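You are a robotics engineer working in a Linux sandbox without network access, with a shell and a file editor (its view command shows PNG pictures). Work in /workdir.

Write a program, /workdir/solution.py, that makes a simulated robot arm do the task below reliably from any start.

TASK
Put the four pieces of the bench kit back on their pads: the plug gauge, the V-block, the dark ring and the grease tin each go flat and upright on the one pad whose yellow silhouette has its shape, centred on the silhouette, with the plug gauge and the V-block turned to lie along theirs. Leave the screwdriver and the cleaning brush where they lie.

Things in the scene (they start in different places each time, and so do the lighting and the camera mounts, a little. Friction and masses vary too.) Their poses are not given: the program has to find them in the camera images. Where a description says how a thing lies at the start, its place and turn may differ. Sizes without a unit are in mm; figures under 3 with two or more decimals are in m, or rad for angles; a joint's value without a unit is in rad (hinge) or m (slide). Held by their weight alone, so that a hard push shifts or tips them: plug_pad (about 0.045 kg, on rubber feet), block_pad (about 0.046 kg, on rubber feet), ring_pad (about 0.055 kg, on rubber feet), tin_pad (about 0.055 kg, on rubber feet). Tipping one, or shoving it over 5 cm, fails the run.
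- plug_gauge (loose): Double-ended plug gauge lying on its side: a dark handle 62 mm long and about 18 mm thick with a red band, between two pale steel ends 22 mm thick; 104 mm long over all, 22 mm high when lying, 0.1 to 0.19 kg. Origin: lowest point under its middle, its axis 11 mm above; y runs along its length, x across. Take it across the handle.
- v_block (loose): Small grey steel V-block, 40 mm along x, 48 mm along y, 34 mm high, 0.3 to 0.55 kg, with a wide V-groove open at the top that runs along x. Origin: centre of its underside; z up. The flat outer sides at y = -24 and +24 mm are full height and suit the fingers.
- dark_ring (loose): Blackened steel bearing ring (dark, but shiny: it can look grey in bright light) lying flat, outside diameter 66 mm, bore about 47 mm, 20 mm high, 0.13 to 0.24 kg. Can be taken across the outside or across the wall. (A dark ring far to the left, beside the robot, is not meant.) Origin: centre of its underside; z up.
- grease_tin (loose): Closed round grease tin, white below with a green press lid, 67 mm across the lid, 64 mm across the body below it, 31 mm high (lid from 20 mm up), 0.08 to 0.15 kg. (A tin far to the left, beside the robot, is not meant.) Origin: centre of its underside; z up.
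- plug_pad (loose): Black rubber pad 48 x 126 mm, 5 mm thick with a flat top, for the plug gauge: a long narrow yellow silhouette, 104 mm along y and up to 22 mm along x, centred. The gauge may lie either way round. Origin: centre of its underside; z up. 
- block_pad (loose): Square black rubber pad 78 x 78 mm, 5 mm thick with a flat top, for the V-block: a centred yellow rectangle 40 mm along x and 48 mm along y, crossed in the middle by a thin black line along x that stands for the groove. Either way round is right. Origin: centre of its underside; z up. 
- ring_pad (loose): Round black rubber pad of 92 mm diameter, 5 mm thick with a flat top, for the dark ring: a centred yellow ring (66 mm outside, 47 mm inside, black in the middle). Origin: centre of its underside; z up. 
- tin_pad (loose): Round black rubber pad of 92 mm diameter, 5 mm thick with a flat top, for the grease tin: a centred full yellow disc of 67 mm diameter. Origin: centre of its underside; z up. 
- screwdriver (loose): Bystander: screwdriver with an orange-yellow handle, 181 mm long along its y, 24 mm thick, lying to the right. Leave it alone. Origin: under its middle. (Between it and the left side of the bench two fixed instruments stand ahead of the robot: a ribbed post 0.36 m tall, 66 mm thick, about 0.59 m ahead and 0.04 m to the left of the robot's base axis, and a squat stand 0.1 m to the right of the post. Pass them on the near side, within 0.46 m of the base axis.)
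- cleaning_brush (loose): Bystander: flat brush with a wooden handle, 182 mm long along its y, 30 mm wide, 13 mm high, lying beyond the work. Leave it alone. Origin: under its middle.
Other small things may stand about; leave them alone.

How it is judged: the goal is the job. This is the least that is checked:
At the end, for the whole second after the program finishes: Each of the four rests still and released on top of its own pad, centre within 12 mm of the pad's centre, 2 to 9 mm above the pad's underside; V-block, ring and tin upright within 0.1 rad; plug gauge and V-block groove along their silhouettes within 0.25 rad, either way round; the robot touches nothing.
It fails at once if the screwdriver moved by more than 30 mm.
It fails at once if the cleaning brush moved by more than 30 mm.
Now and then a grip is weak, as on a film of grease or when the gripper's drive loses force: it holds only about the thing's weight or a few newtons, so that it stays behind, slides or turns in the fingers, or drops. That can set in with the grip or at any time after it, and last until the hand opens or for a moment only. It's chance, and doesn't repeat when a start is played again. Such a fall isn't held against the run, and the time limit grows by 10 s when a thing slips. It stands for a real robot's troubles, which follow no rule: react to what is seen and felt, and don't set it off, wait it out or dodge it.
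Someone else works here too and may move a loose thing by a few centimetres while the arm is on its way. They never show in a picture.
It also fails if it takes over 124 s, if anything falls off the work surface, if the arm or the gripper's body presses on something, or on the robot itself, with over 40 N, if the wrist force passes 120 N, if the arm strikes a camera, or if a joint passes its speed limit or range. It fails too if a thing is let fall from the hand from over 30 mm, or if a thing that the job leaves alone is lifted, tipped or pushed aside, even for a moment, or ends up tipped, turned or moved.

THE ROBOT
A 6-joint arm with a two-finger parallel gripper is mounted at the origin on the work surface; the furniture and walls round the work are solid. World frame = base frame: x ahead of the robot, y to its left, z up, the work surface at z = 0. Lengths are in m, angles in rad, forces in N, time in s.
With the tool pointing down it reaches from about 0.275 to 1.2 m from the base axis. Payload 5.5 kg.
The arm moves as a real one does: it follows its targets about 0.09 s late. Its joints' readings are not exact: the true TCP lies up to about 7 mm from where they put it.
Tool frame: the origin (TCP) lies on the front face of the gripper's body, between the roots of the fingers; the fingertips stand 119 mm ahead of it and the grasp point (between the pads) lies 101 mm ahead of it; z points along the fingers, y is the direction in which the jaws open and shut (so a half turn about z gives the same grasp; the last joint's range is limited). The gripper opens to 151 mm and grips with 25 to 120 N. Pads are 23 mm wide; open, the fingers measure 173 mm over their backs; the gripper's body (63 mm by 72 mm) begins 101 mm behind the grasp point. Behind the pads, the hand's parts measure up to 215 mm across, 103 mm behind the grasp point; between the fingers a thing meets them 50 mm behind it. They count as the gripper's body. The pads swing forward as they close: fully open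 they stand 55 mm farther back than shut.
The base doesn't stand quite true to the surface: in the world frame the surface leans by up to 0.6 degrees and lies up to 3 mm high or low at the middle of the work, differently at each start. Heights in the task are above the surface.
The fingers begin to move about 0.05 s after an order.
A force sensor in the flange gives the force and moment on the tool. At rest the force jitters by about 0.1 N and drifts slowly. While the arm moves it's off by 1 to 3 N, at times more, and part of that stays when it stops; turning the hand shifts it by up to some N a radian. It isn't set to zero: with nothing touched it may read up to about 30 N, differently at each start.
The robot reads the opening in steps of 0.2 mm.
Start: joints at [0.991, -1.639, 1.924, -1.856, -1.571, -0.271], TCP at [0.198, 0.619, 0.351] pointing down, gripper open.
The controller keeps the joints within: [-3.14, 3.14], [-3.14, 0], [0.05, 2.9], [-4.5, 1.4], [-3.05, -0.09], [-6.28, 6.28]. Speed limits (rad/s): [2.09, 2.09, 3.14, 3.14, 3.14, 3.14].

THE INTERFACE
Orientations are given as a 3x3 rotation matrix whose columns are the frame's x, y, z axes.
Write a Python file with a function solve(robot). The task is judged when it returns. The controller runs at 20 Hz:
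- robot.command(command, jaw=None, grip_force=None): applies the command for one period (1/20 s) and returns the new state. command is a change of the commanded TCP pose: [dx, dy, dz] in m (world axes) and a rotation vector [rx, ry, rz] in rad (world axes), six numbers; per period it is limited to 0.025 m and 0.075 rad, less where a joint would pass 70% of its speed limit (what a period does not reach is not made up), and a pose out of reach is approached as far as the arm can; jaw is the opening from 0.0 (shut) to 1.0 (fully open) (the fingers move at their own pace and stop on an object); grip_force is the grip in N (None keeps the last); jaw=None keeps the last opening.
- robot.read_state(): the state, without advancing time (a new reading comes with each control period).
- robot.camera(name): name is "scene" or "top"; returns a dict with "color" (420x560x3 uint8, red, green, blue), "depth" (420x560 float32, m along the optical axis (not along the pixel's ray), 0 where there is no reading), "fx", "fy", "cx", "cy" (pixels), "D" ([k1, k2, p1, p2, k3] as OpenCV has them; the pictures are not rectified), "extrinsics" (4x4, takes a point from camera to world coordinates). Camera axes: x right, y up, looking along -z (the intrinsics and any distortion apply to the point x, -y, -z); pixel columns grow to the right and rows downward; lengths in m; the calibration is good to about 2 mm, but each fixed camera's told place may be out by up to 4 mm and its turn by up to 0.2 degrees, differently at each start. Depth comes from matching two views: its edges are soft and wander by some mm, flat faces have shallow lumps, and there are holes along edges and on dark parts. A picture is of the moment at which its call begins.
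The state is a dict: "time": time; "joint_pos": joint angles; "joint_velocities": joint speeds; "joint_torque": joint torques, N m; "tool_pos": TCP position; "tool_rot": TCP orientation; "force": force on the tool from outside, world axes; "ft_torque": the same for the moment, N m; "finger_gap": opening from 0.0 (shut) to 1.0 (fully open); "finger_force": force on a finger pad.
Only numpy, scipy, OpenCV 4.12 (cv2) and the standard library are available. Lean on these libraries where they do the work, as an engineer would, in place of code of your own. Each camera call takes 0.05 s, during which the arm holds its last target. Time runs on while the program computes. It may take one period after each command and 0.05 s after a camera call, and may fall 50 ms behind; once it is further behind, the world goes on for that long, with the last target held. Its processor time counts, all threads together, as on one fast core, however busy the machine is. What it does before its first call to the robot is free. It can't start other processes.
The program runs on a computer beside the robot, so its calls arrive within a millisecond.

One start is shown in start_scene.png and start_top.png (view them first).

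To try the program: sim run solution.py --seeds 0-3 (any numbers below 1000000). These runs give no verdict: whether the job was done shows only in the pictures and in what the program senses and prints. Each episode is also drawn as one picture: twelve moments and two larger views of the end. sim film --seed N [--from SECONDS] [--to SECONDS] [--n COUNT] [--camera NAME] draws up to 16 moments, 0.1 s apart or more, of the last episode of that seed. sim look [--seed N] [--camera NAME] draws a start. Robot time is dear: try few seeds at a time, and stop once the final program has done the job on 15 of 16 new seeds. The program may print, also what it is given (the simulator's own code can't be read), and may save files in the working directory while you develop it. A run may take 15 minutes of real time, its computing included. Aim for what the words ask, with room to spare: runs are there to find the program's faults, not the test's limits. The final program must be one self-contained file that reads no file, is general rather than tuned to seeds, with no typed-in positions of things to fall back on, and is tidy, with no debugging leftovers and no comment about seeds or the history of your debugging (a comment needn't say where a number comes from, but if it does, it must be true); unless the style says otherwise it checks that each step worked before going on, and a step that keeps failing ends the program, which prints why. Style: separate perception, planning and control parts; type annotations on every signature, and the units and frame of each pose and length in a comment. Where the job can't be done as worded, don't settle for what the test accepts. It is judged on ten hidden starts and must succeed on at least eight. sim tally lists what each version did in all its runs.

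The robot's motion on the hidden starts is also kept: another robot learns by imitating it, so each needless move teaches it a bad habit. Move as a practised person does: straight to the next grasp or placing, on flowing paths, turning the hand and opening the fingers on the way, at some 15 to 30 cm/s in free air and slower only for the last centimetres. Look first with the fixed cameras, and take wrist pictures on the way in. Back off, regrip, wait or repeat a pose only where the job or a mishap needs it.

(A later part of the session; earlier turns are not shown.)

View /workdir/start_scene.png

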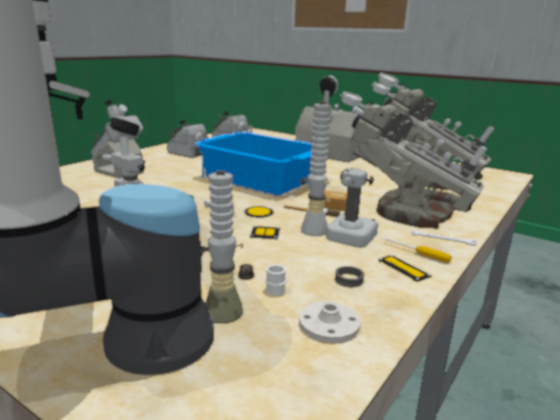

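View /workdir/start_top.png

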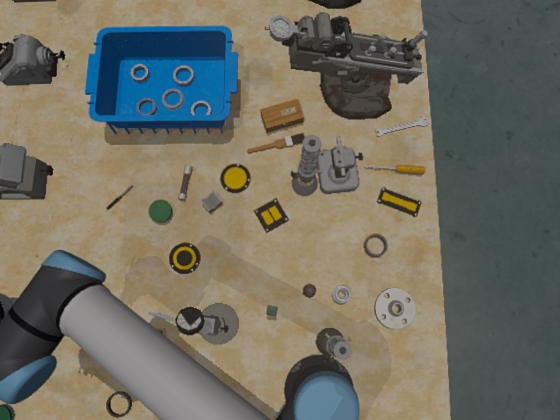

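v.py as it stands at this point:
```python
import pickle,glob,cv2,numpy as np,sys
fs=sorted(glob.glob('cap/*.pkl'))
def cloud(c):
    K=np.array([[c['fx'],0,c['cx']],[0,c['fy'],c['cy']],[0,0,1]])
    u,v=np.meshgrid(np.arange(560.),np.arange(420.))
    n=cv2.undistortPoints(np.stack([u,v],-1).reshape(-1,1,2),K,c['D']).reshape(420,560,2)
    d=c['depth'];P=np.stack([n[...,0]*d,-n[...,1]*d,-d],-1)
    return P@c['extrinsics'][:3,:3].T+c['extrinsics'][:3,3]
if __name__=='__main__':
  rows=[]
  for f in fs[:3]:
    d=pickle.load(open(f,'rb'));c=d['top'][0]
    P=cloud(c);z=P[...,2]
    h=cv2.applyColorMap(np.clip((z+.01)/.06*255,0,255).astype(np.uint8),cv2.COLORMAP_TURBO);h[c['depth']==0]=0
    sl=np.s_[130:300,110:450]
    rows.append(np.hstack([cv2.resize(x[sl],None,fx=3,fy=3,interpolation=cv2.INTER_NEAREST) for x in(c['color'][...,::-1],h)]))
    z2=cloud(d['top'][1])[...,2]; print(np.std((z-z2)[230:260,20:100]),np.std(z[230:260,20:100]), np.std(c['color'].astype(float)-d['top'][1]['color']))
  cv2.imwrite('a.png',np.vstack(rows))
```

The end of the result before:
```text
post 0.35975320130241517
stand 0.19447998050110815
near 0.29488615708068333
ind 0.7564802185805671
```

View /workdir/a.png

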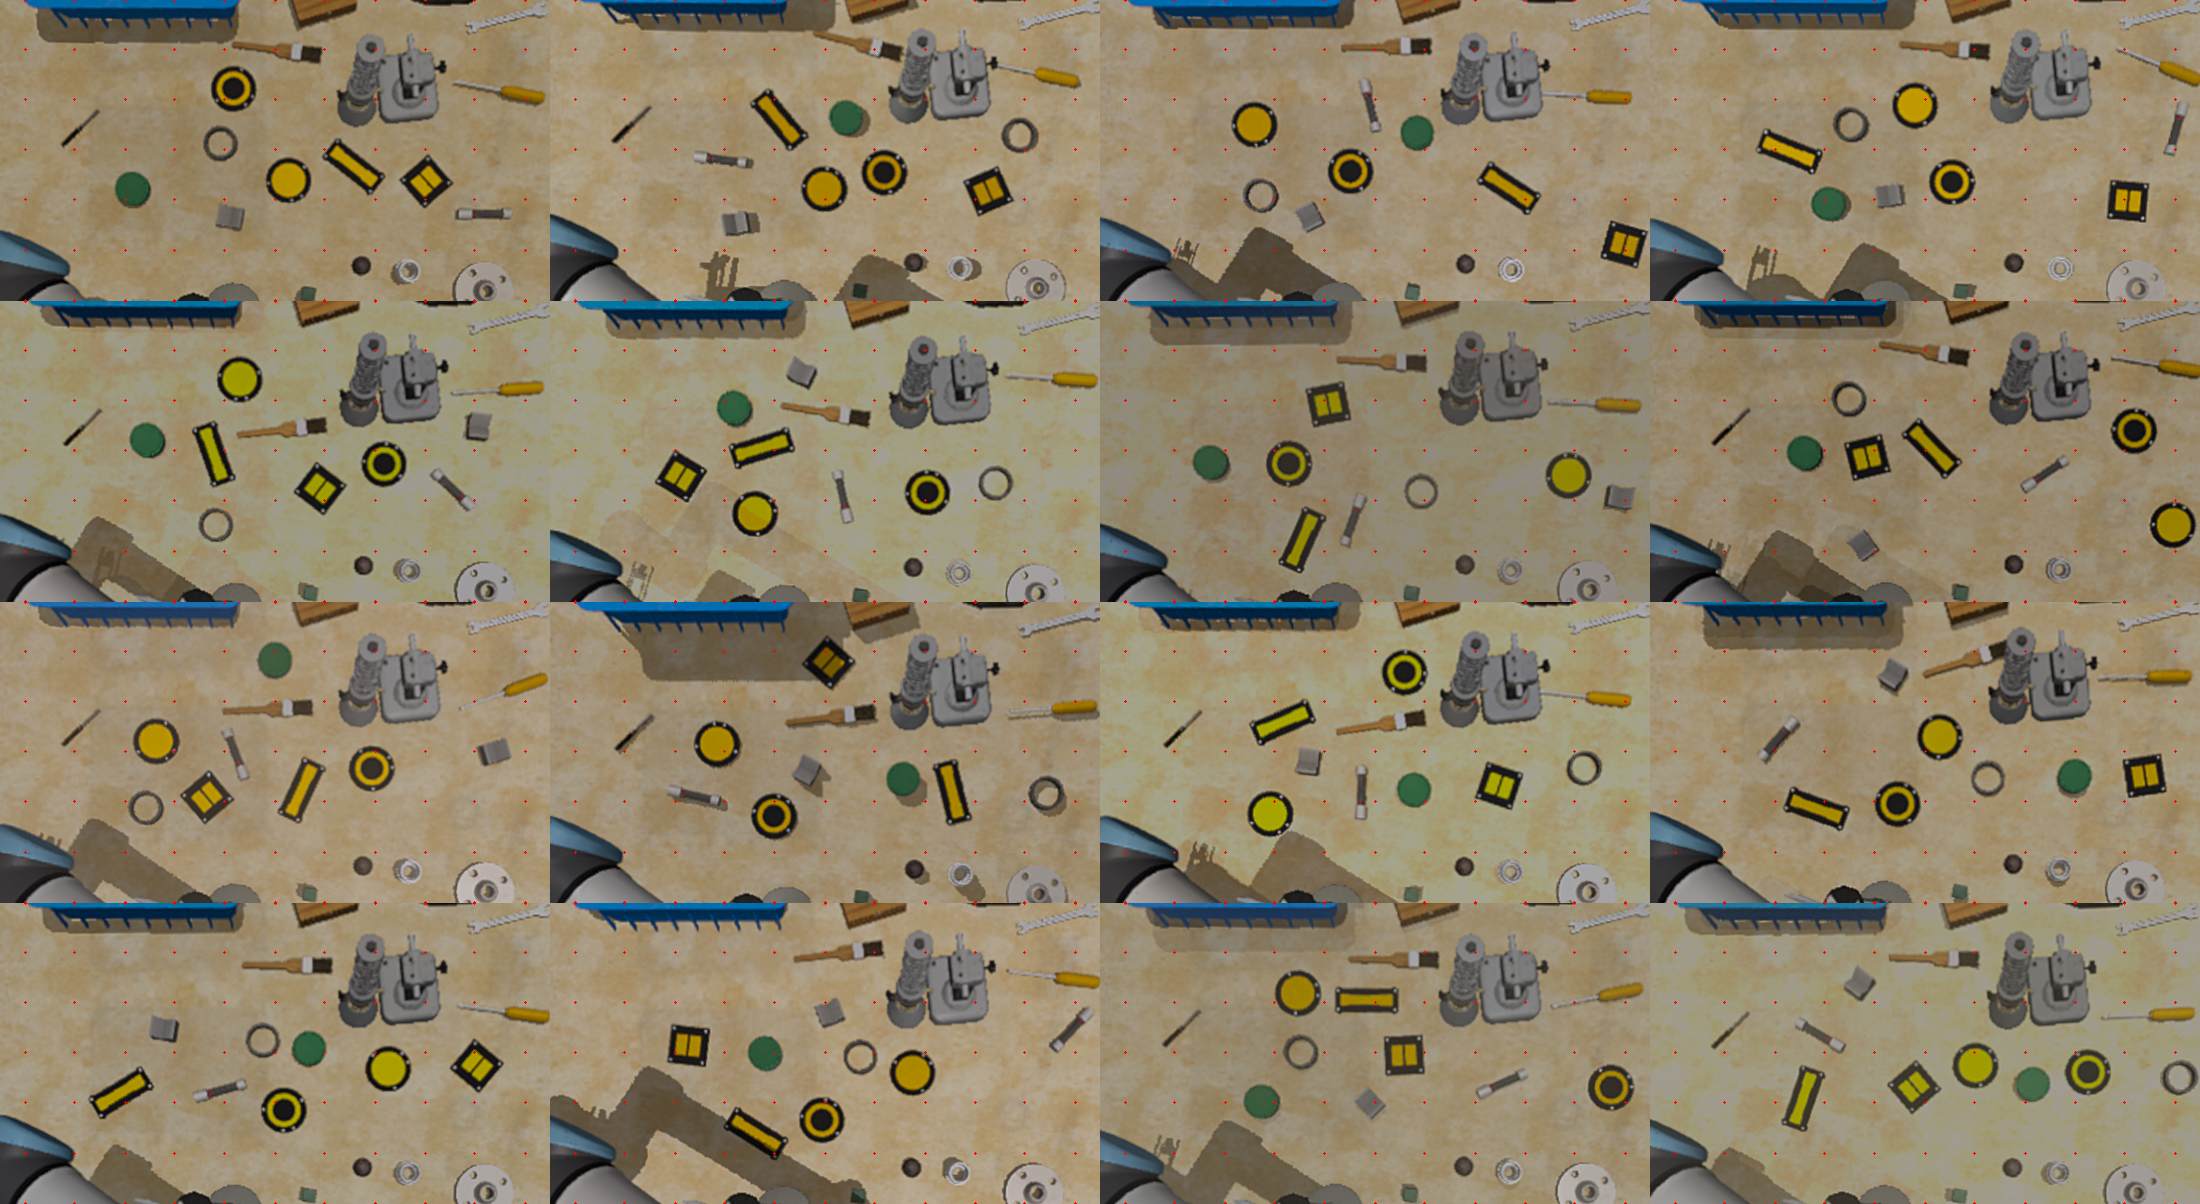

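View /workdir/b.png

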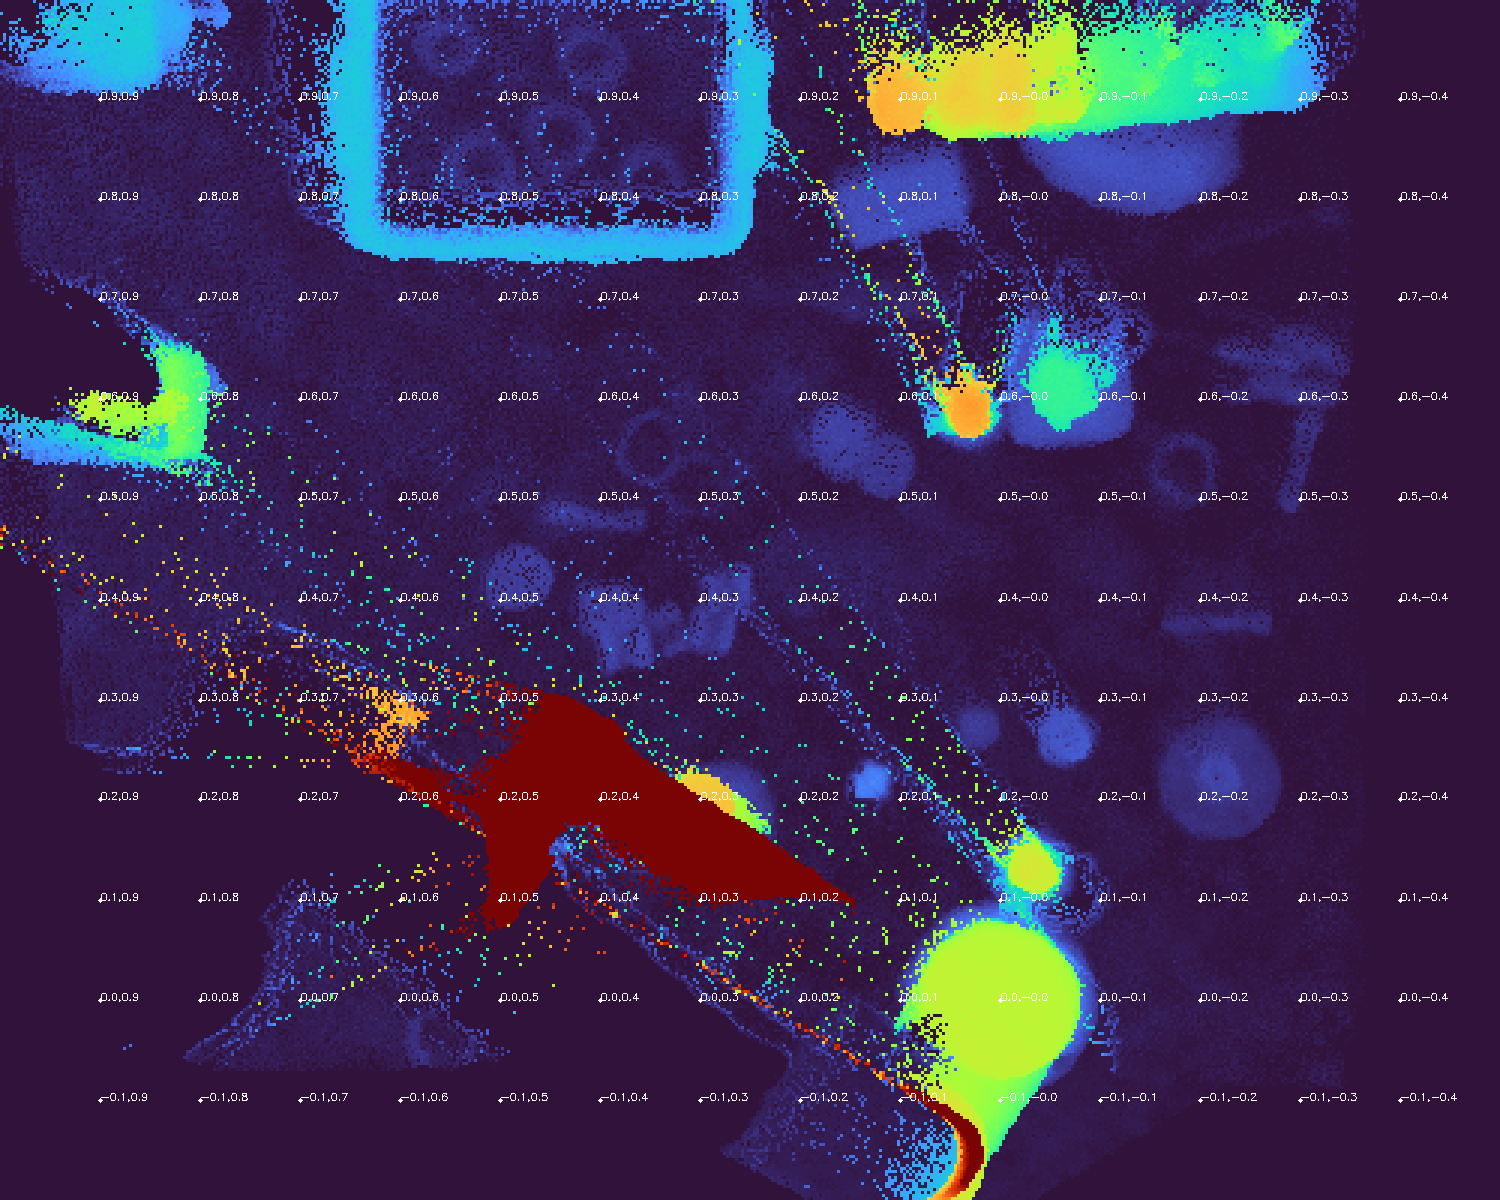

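```bash
cd /workdir; cat > ex.py <<'E'
import numpy as np, pickle
from scipy.spatial.transform import Rotation as Ro
def down(yaw): # yaw of jaw axis
    y=np.array([np.cos(yaw),np.sin(yaw),0]);z=np.array([0,0,-1.]);return np.c_[np.cross(y,z),y,z]
class A:
    def __init__(s,r):
        s.r=r;s.s=r.read_state();s.p=s.s['tool_pos'].copy();s.R=s.s['tool_rot'].copy();s.log=[];s.pics=[]
    def step(s,d,w=np.zeros(3),**k):
        s.s=s.r.command(np.r_[d,w],**k);s.p=s.p+d;s.R=Ro.from_rotvec(w).as_matrix()@s.R;s.log.append((s.p.copy(),s.s))
    def go(s,p,yaw=None,v=.2,jaw=None,R=None):
        if yaw is not None:R=down(yaw)
        d=np.array(p)-s.p;w=Ro.from_matrix(R@s.R.T).as_rotvec() if R is not None else np.zeros(3)
        n=int(max(np.linalg.norm(d)/v,np.linalg.norm(w)/.8)*20*1.5)+2
        u=np.diff((1-np.cos(np.linspace(0,np.pi,n+1)))/2)
        for a in u:s.step(d*a,w*a,jaw=jaw)
    def wait(s,n,**k):
        for _ in range(n):s.step(np.zeros(3),**k)
    def snap(s,name):
        s.wait(5);s.pics.append((name,s.s,s.r.camera('top'),s.r.camera('scene')))
E
cat ex.py > e1.py; cat >> e1.py <<'E'
def solve(robot):
    a=A(robot);a.snap('start')
    a.go([.42,.55,.25],0);a.snap('L1')
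    a.go([.42,.45,.17],0,jaw=.6);a.snap('L2')
    a.go([.6,.3,.17],0);a.snap('L3')
    a.go([.42,.2,.17],-1);a.snap('M')
    a.go([.40,-.02,.17],-1);a.snap('M2')
    a.go([.42,-.18,.2],-1.1);
    for j in(1,.6,.3,0):
        a.wait(25,jaw=j);a.snap('j%.1f'%j)
    a.go([.42,-.18,.2],.47,jaw=.6);a.snap('side')
    a.go([.385,-.07,.2],-1.5,jaw=0)
    for j in (0,.44,.8):
        a.wait(20,jaw=j)
        a.go([.385,-.07,.135-j*j*.045],v=.1);a.wait(5);f0=a.s['force'].copy()
        for i in range(100):
            a.step(np.array([0,0,-.0005]))
            f=a.s['force']-f0
            if f[2]>1.5:print(j,a.s['finger_gap'],a.p[2],a.s['tool_pos'][2],f.round(1))
            if f[2]>10:break
        a.go([.385,-.07,.15],v=.1)
    pickle.dump((a.log,a.pics),open('e1.pkl','wb'))
E
sim run e1.py --seeds 3
cat > show.py <<'E'
import pickle,cv2,numpy as np,sys
log,pics=pickle.load(open(sys.argv[1],'rb'))
for k,n in((2,'a'),(3,'b')):
    ims=[cv2.putText(p[k]['color'][...,::-1].copy(),p[0],(5,20),0,.7,(0,0,255),2) for p in pics]
    while len(ims)%4:ims.append(ims[0]*0)
    cv2.imwrite(n+'.png',np.vstack([np.hstack(ims[i:i+4]) for i in range(0,len(ims),4)]))
E
python3 show.py e1.pkl
```

View /workdir/a.png

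View /workdir/b.png

```text
seed 3: ran (39.25 s)
  peaks (forces smoothed over 0.04 s; joint_speed as a share of its limit): {'wrist_N': 47.28, 'joint_speed': 0.28}; upsets: ['plug_gauge was moved 25 mm at 3.6 s']
  printed:
    0 -0.0 0.12200000000000005 0.12288963192878258 [-0.6  0.7  4.9]
    0 -0.0 0.12150000000000005 0.12252568092317626 [-2.8  1.7  9.2]
    0 -0.0 0.12100000000000005 0.12217674783247337 [-5.   2.5 14.7]
    0.44 0.43921750663129977 0.11478800000000003 0.1156961674041618 [-4.4  1.7 10. ]
    0.44 0.44086870026525204 0.11428800000000003 0.11541461598193799 [-10.6   5.9  24.9]
    0.8 0.8008289124668435 0.08869999999999999 0.08961479825394311 [-7.3  5.9 18.6]
seed 3 drawn, picture: /workdir/pics/film_17_3.png
1 run
```

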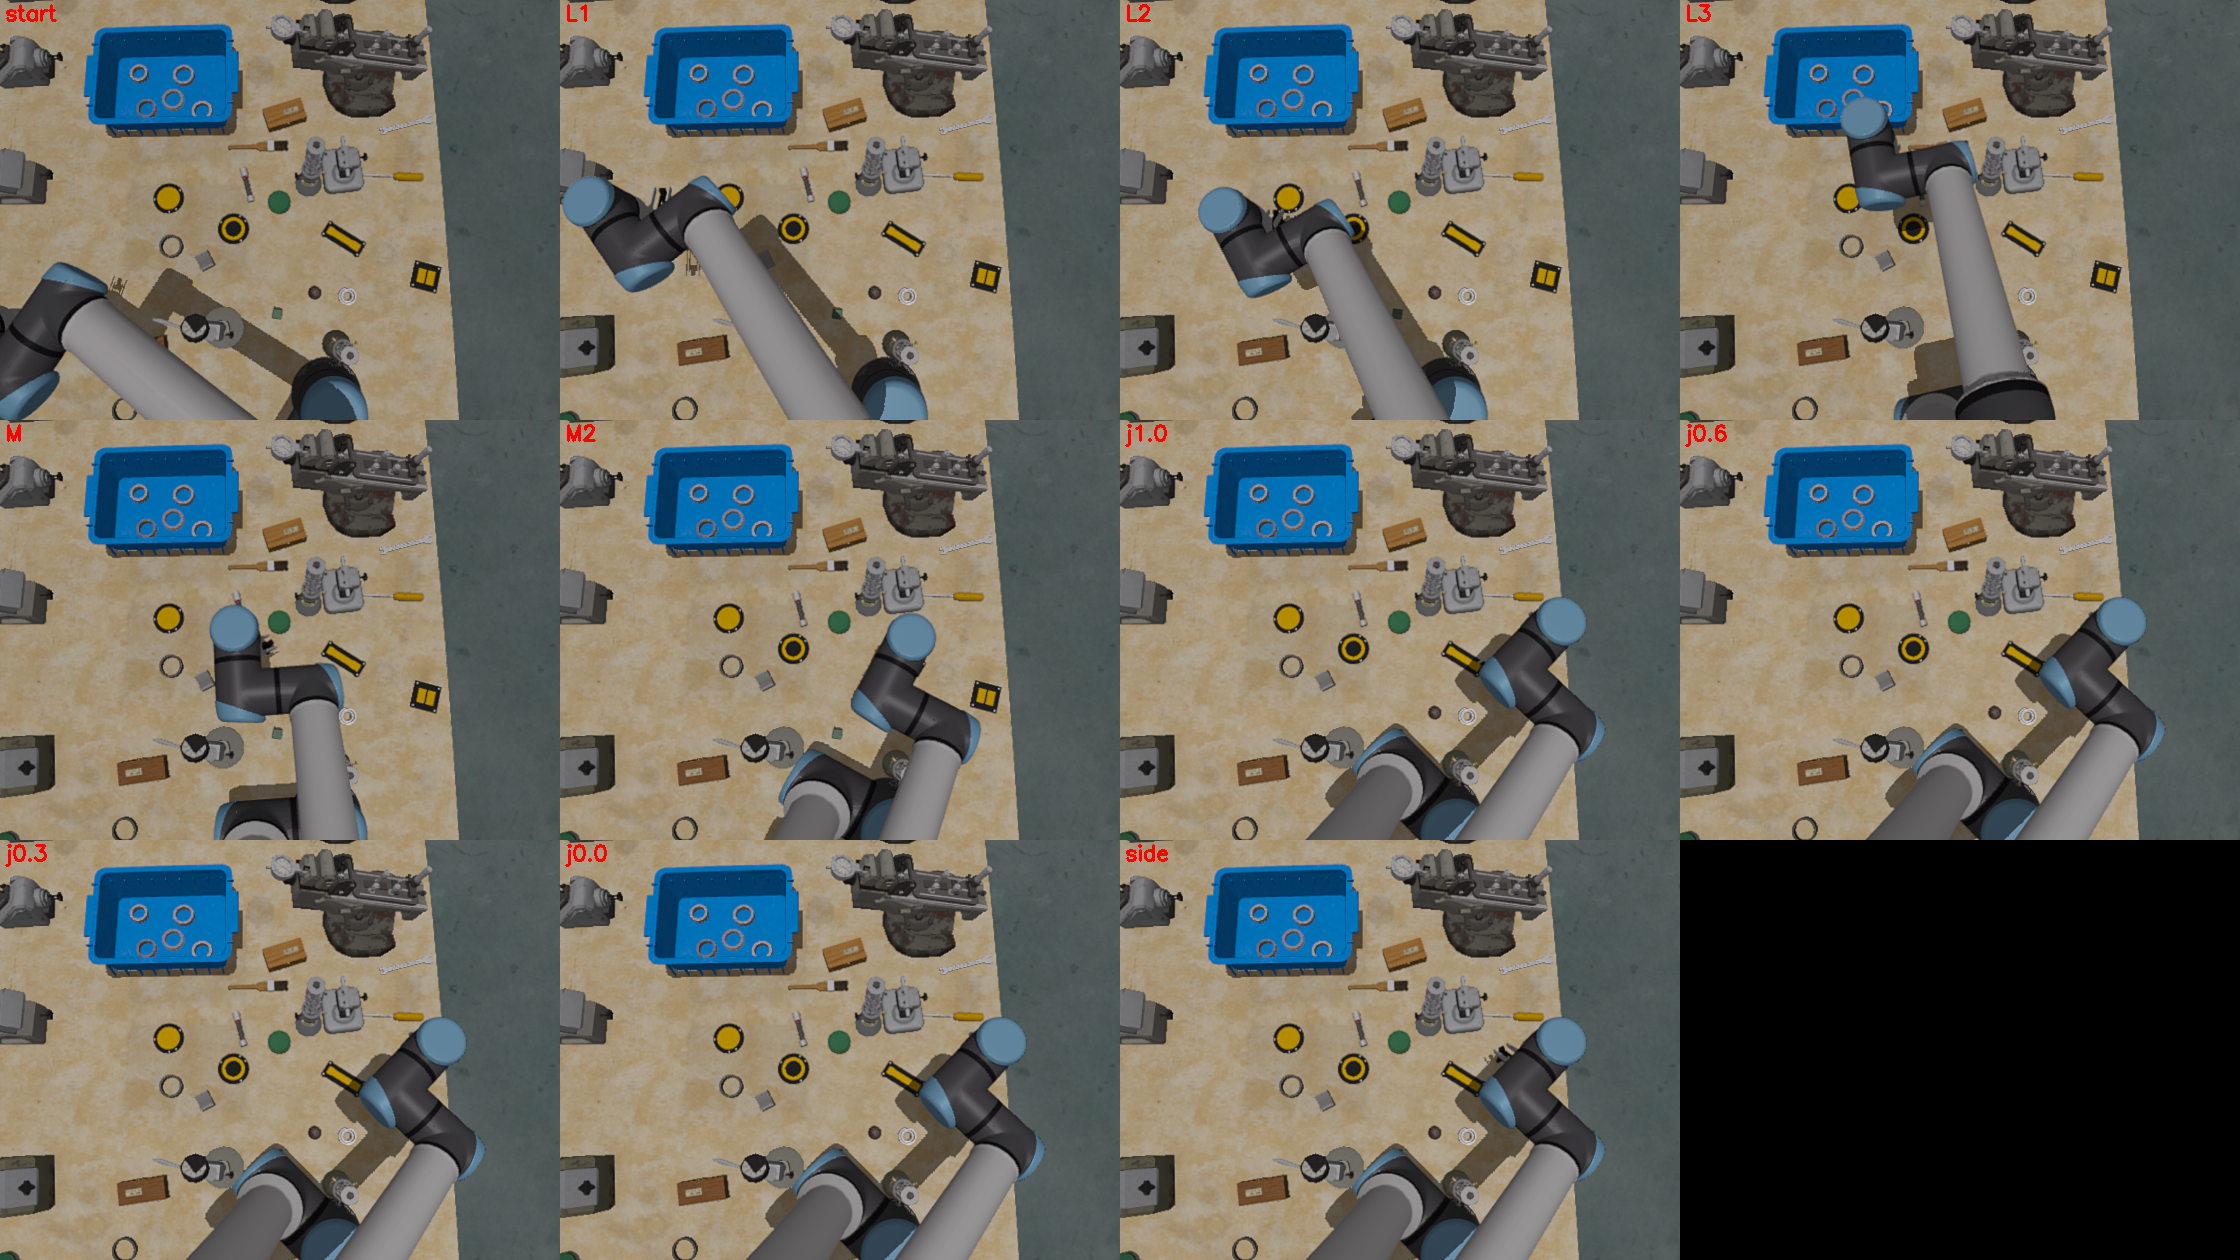

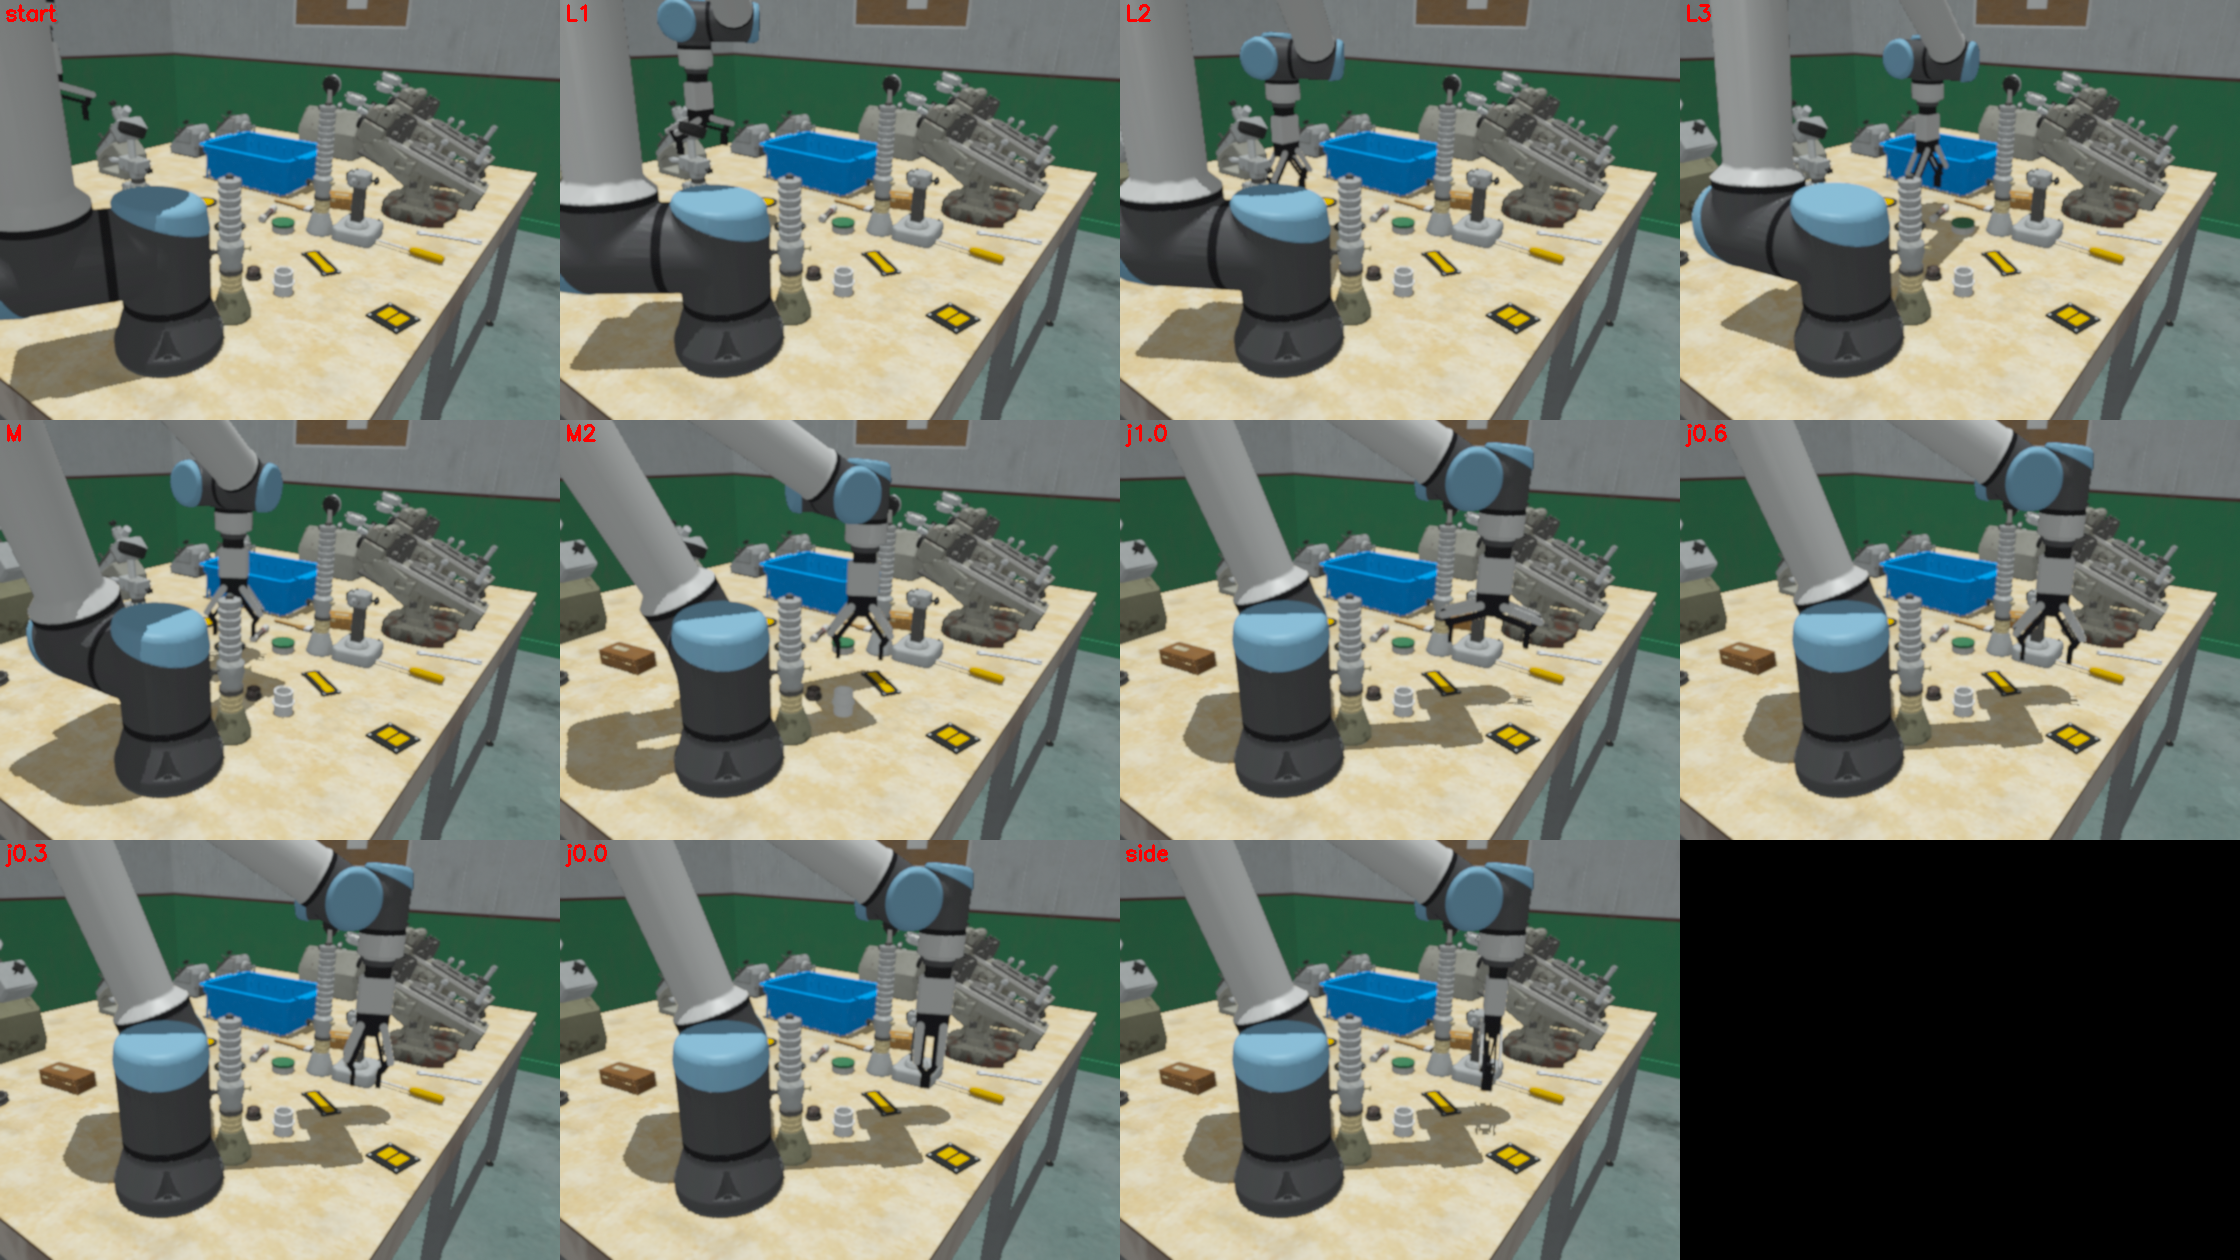

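```bash
cd /workdir; cat ex.py > e2.py; cat >> e2.py <<'E'
def solve(robot):
    a=A(robot)
    a.go([.42,.55,.25],0);a.go([.68,.2,.22],1.57,jaw=1);a.go([.68,.2,.15]);a.snap('far')
    t0=a.s['joint_torque'].copy()
    for i in range(80):
        a.step(np.array([0,0,-.0005]));t=a.s['joint_torque']-t0
        if i%8==0:print(a.s['tool_pos'].round(4),t.round(1))
        if i>10 and abs(t-t1).max()>5:print('hit',a.s['tool_pos'],t);break
        if i<=10:t1=t
    a.snap('low')
    a.go([.68,.2,.2],jaw=.5);a.go([.42,.2,.2],0);a.go([.42,-.18,.2],-1);a.snap('r')
    for i in range(170):
        a.step(np.array([-.11,-.13,0])/170);t=a.s['joint_torque']
        if i%10==0:print(a.s['tool_pos'].round(4),a.s['joint_pos'][0].round(3),t.round(1))
        if i>10 and abs(t-t1)[0]>4:print('hit',a.s['tool_pos'],a.s['joint_pos'][0],t);break
        if i<=10:t1=t
    a.snap('r2')
    pickle.dump((a.log,a.pics),open('e2.pkl','wb'))
E
sim run e2.py --seeds 3; python3 show.py e2.pkl; python3 -c "
import cv2,numpy as np
cv2.imwrite('a.png',np.vstack([cv2.imread('a.png'),cv2.imread('b.png')]))"
```

View /workdir/a.png

```text
seed 3: stopped at 18.72 s: the arm or the gripper's body pressed on something with over 40 N (arm shoulder on ring_post_b_c11) (18.72 s)
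  peaks (forces smoothed over 0.04 s; joint_speed as a share of its limit): {'wrist_N': 1.55, 'joint_speed': 0.33}
  printed:
    [0.68 0.2  0.15] [-0.1  1.3  0.4 -0.1  0.   0. ]
    [0.68   0.2    0.1463] [-0.  -0.3  0.1 -0.1 -0.  -0. ]
    [0.68   0.2    0.1423] [-0.  -0.4  0.4 -0.  -0.   0. ]
    [0.68   0.2    0.1383] [-0.  -0.7  0.6  0.   0.  -0. ]
    [0.68   0.2    0.1343] [-0.  -0.9  0.9 -0.   0.   0. ]
    [0.68   0.2    0.1303] [ 0.  -1.1  1.  -0.1 -0.   0. ]
    [0.68   0.2    0.1263] [-0.  -1.4  1.3 -0.  -0.  -0. ]
    [0.68   0.2    0.1223] [-0.  -1.7  1.5 -0.1 -0.   0. ]
    [0.68   0.2    0.1183] [-0.  -1.8  1.8 -0.  -0.   0. ]
    hit [0.68033692 0.20001153 0.1177898 ] [ 9.25706031e-02  7.68198045e+00  7.01912962e+00 -4.73664349e-02
     -4.41621975e-02  6.66541228e-03]
    [ 0.42 -0.18  0.2 ] -0.796 [ -3.5 -12.7 -42.8  -4.4  -0.1  -0.3]
    [ 0.4139 -0.1872  0.2   ] -0.818 [ -0.1 -11.5 -43.   -4.5  -0.1   0. ]
    [ 0.4075 -0.1948  0.2   ] -0.841 [ -0.2 -11.  -43.1  -4.5  -0.   -0. ]
    [ 0.401  -0.2024  0.2   ] -0.865 [ -1.2 -10.5 -43.1  -4.4  -0.   -0. ]
seed 3 drawn, picture: /workdir/pics/film_18_3.png
1 run
Traceback (most recent call last):
  File "/workdir/show.py", line 2, in <module>
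    log,pics=pickle.load(open(sys.argv[1],'rb'))
                         ~~~~^^^^^^^^^^^^^^^^^^
FileNotFoundError: [Errno 2] No such file or directory: 'e2.pkl'
```

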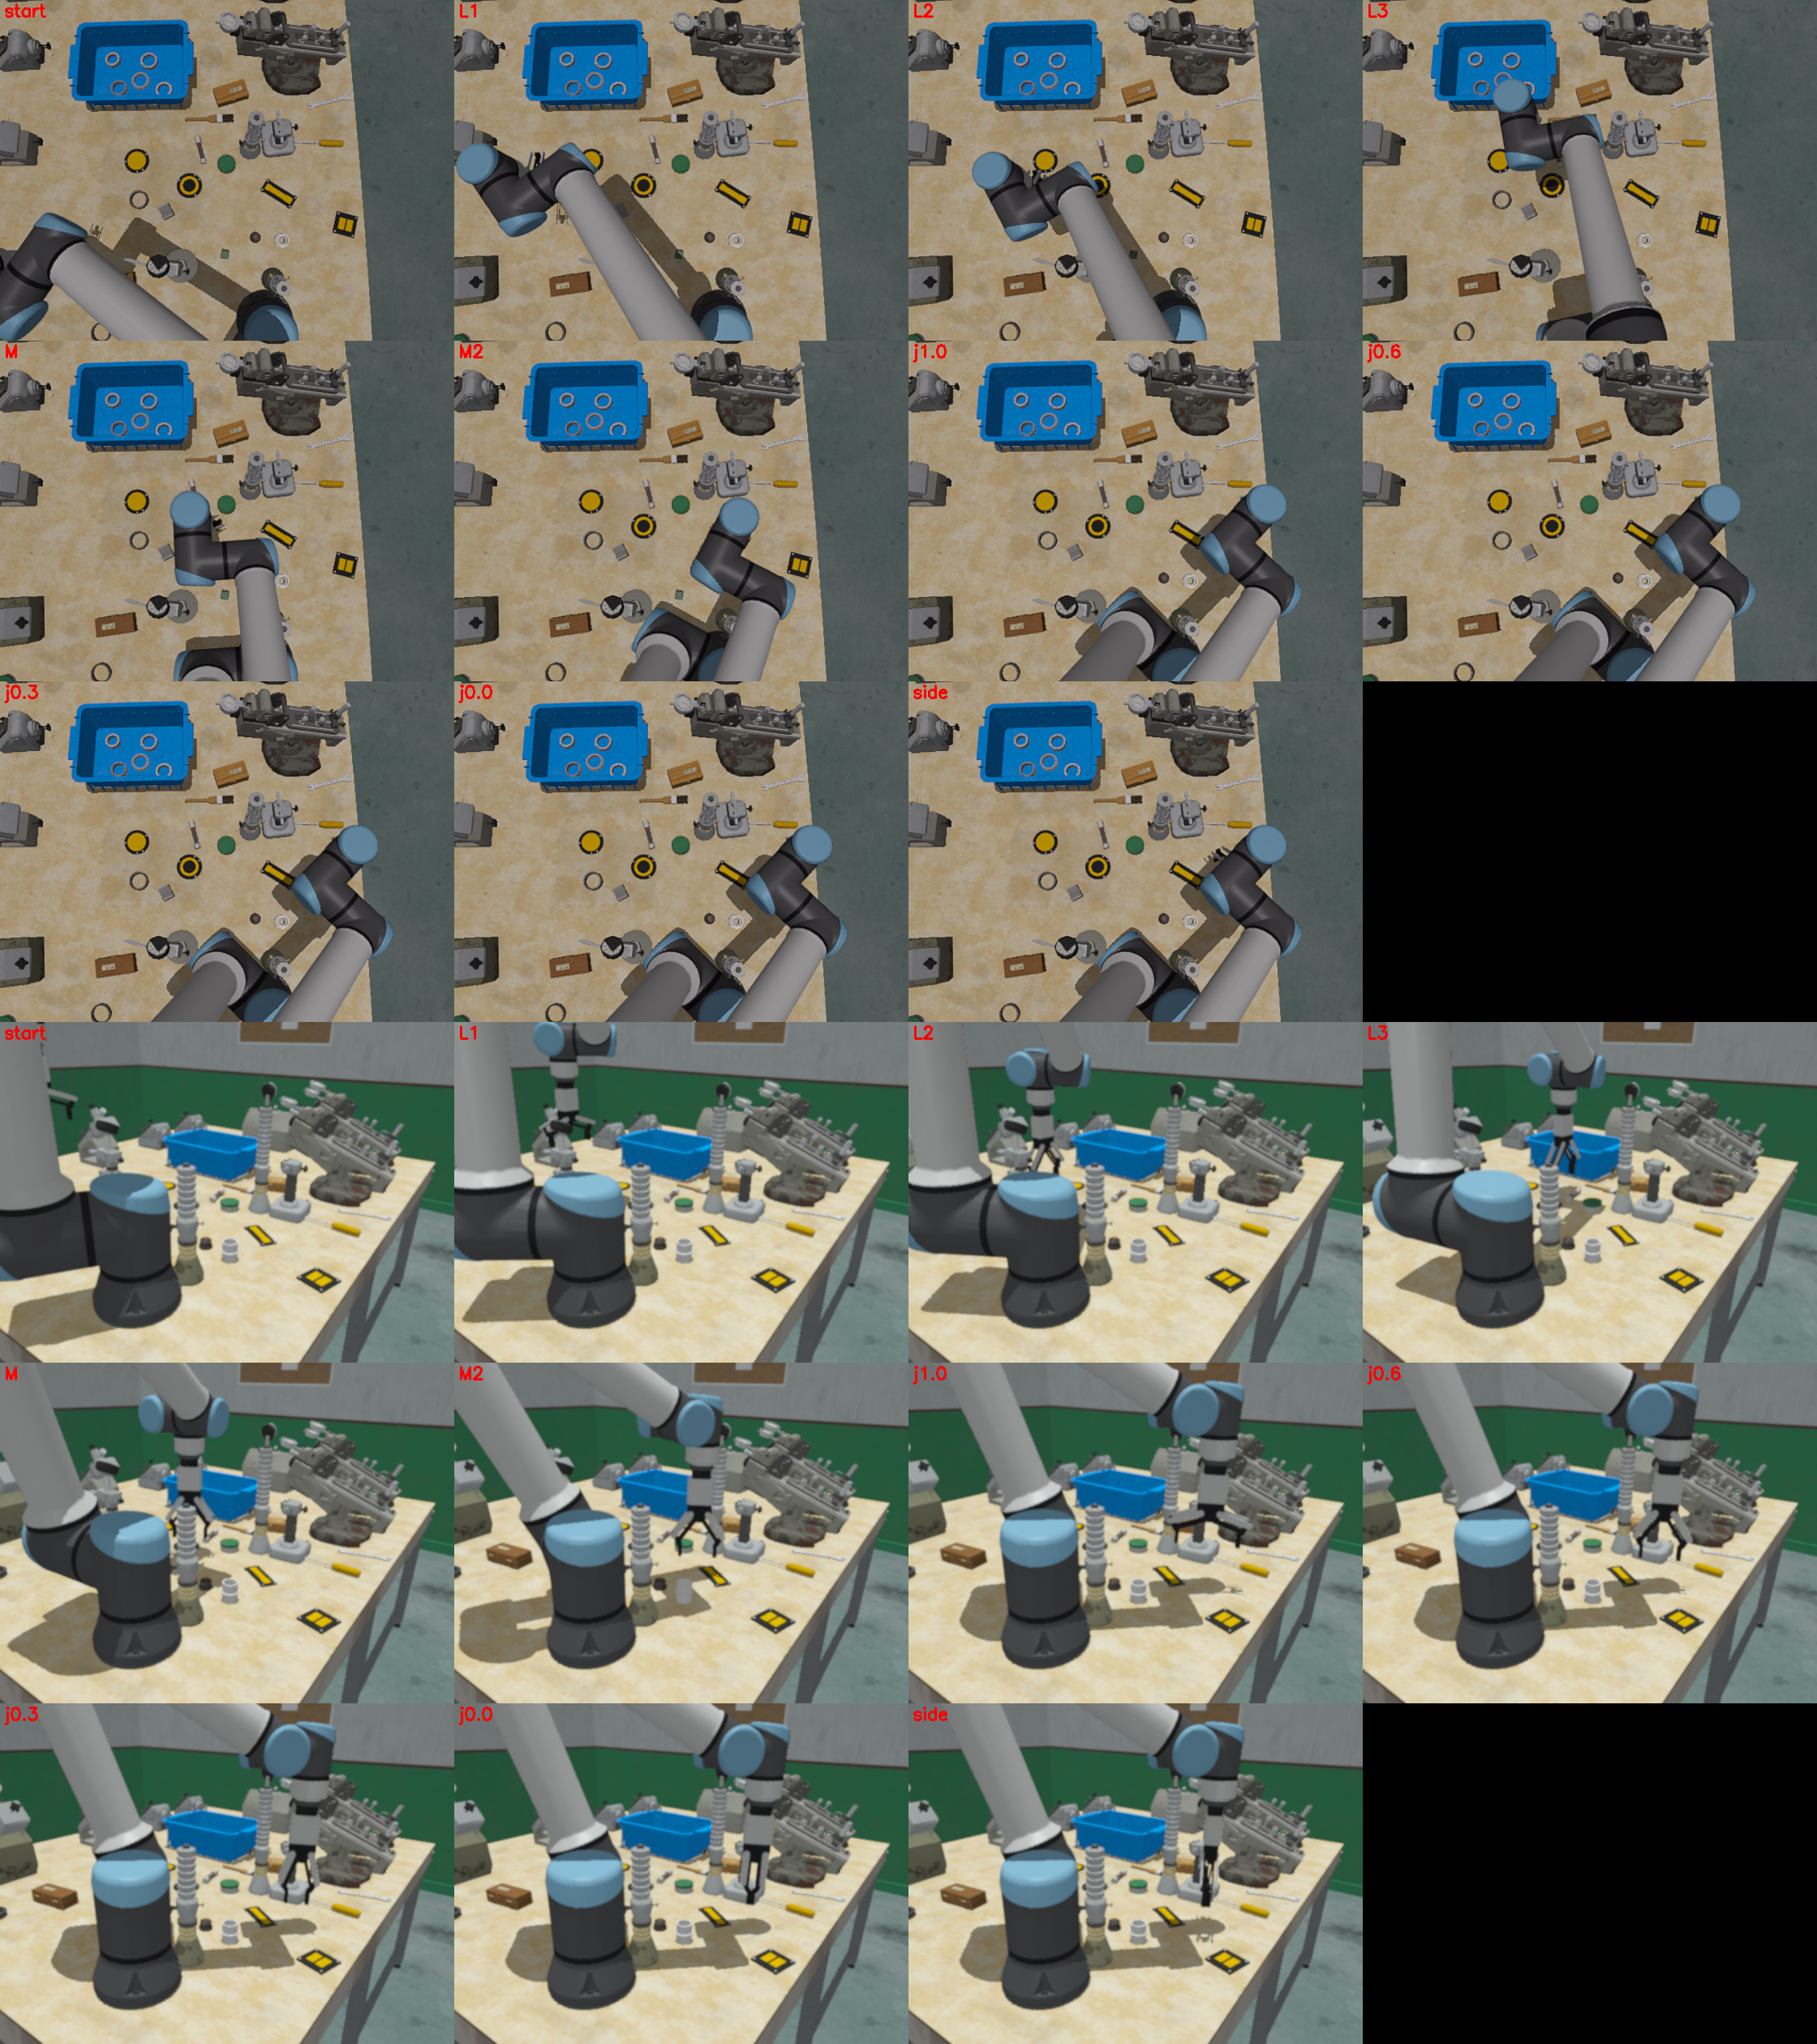

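```bash
cd /workdir; cat ex.py > e3.py; cat >> e3.py <<'E'
import time
def touch(a,x,y):
    a.go([x,y,.135],v=.1);a.wait(4);f0=a.s['force'].copy();z=None
    for i in range(70):
        a.step(np.array([0,0,-.0005]));f=a.s['force']-f0
        if f[2]>3:z=a.s['tool_pos'].copy();break
    a.go([x,y,.2],v=.15);print('touch',z);return z
def solve(robot):
    a=A(robot);a.snap('start');T=[]
    a.go([.42,.6,.2],0,jaw=0);a.snap('a');T.append(touch(a,.42,.6))
    a.go([.67,.52,.2],1.5);a.snap('b');T.append(touch(a,.67,.52))
    a.go([.45,.3,.2],0);a.snap('c')
    a.go([.325,.09,.2],0);a.snap('d');T.append(touch(a,.325,.09))
    a.go([.44,-.15,.2],0);a.snap('e')
    for i in range(24):
        a.step(np.array([0,.012*min(1,(i+1)/4,(24-i)/4),0]))
        if i in(10,16):a.pics.append(('mv',a.s,robot.camera('top'),None))
    a.wait(5)
    pickle.dump((a.log,a.pics,T),open('e3_%d.pkl'%time.time_ns(),'wb'))
E
sim run e3.py --seeds 0-4
cat > v3.py <<'E'
from v import *
for f in fs:
    c=pickle.load(open(f,'rb'))['top'][0];P=cloud(c)[c['depth']>0]
    o=[]
    for (x,y,z0,z1) in((.13,-.03,.26,.31),(.585,.035,.33,.38),(.2,.31,.3,.4)):
        m=(np.hypot(P[:,0]-x,P[:,1]-y)<.04)&(P[:,2]>z0)&(P[:,2]<z1);o.append(np.r_[P[m,:2].mean(0),np.percentile(P[m,2],90)])
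    print(np.round(np.hstack(o),3))
E
python3 v3.py
```

```text
seed 0: ran (25.8 s)
  peaks (forces smoothed over 0.04 s; joint_speed as a share of its limit): {'wrist_N': 26.28, 'joint_speed': 0.3}
  printed:
    touch [0.42011585 0.60003935 0.12763333]
    touch [0.67004475 0.52007563 0.12750254]
    touch [0.32500173 0.09000006 0.12482513]
seed 1: ran (27.25 s)
  peaks (forces smoothed over 0.04 s; joint_speed as a share of its limit): {'wrist_N': 39.39, 'joint_speed': 0.3}
  printed:
    touch [0.42008866 0.60003597 0.12258675]
    touch [0.67003082 0.52003504 0.1209084 ]
    touch [0.32516511 0.08996533 0.12355298]
seed 2: ran (26.8 s)
  peaks (forces smoothed over 0.04 s; joint_speed as a share of its limit): {'wrist_N': 36.81, 'joint_speed': 0.3}; upsets: ['plug_gauge was moved 19 mm at 3.3 s']
  printed:
    touch [0.4200637  0.60002471 0.12491083]
    touch [0.67005507 0.5201001  0.12507524]
    touch [0.32516371 0.089969   0.12102055]
seed 3: ran (27.85 s)
  peaks (forces smoothed over 0.04 s; joint_speed as a share of its limit): {'wrist_N': 21.09, 'joint_speed': 0.3}; upsets: ['plug_gauge was moved 25 mm at 13.7 s']
  printed:
    touch [0.42007063 0.60002476 0.12040883]
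    touch [0.67004945 0.52006967 0.12300685]
    touch [0.32505242 0.08999017 0.11786644]
seed 4: ran (26.3 s)
  peaks (forces smoothed over 0.04 s; joint_speed as a share of its limit): {'wrist_N': 24.09, 'joint_speed': 0.3}
  printed:
    touch [0.4200569  0.60002539 0.12493176]
    touch [0.67002999 0.52003797 0.12391958]
    touch [0.3250086  0.08999924 0.12632974]
seed 0 drawn, picture: /workdir/pics/film_23_0.png
seed 1 drawn, picture: /workdir/pics/film_23_1.png
seed 2 drawn, picture: /workdir/pics/film_23_2.png
seed 3 drawn, picture: /workdir/pics/film_23_3.png
seed 4 drawn, picture: /workdir/pics/film_23_4.png
5 run
[ 0.129 -0.025  0.288  0.587  0.034  0.349  0.194  0.306  0.333]
[ 0.136 -0.031  0.286  0.589  0.032  0.353  0.195  0.3    0.332]
[ 0.13  -0.035  0.279  0.582  0.032  0.348  0.19   0.298  0.323]
[ 0.136 -0.03   0.287  0.589  0.031  0.354  0.198  0.3    0.332]
[ 0.129 -0.032  0.281  0.585  0.029  0.35   0.195  0.298  0.33 ]
[ 0.13  -0.027  0.289  0.582  0.035  0.352  0.195  0.305  0.332]
[ 0.132 -0.03   0.292  0.588  0.031  0.356  0.197  0.296  0.338]
[ 0.131 -0.032  0.285  0.585  0.031  0.354  0.192  0.299  0.332]
[ 0.136 -0.03   0.288  0.588  0.033  0.352  0.198  0.302  0.335]
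[ 0.126 -0.031  0.284  0.579  0.035  0.35   0.188  0.301  0.327]
[ 0.131 -0.031  0.29   0.585  0.032  0.353  0.194  0.302  0.333]
[ 0.14  -0.025  0.292  0.591  0.038  0.353  0.2    0.304  0.334]
[ 0.13  -0.026  0.282  0.583  0.035  0.351  0.193  0.304  0.325]
[ 0.128 -0.025  0.288  0.582  0.04   0.357  0.191  0.307  0.333]
[ 0.136 -0.03   0.285  0.591  0.035  0.352  0.198  0.301  0.332]
[ 0.13  -0.03   0.287  0.583  0.033  0.353  0.193  0.298  0.335]
```

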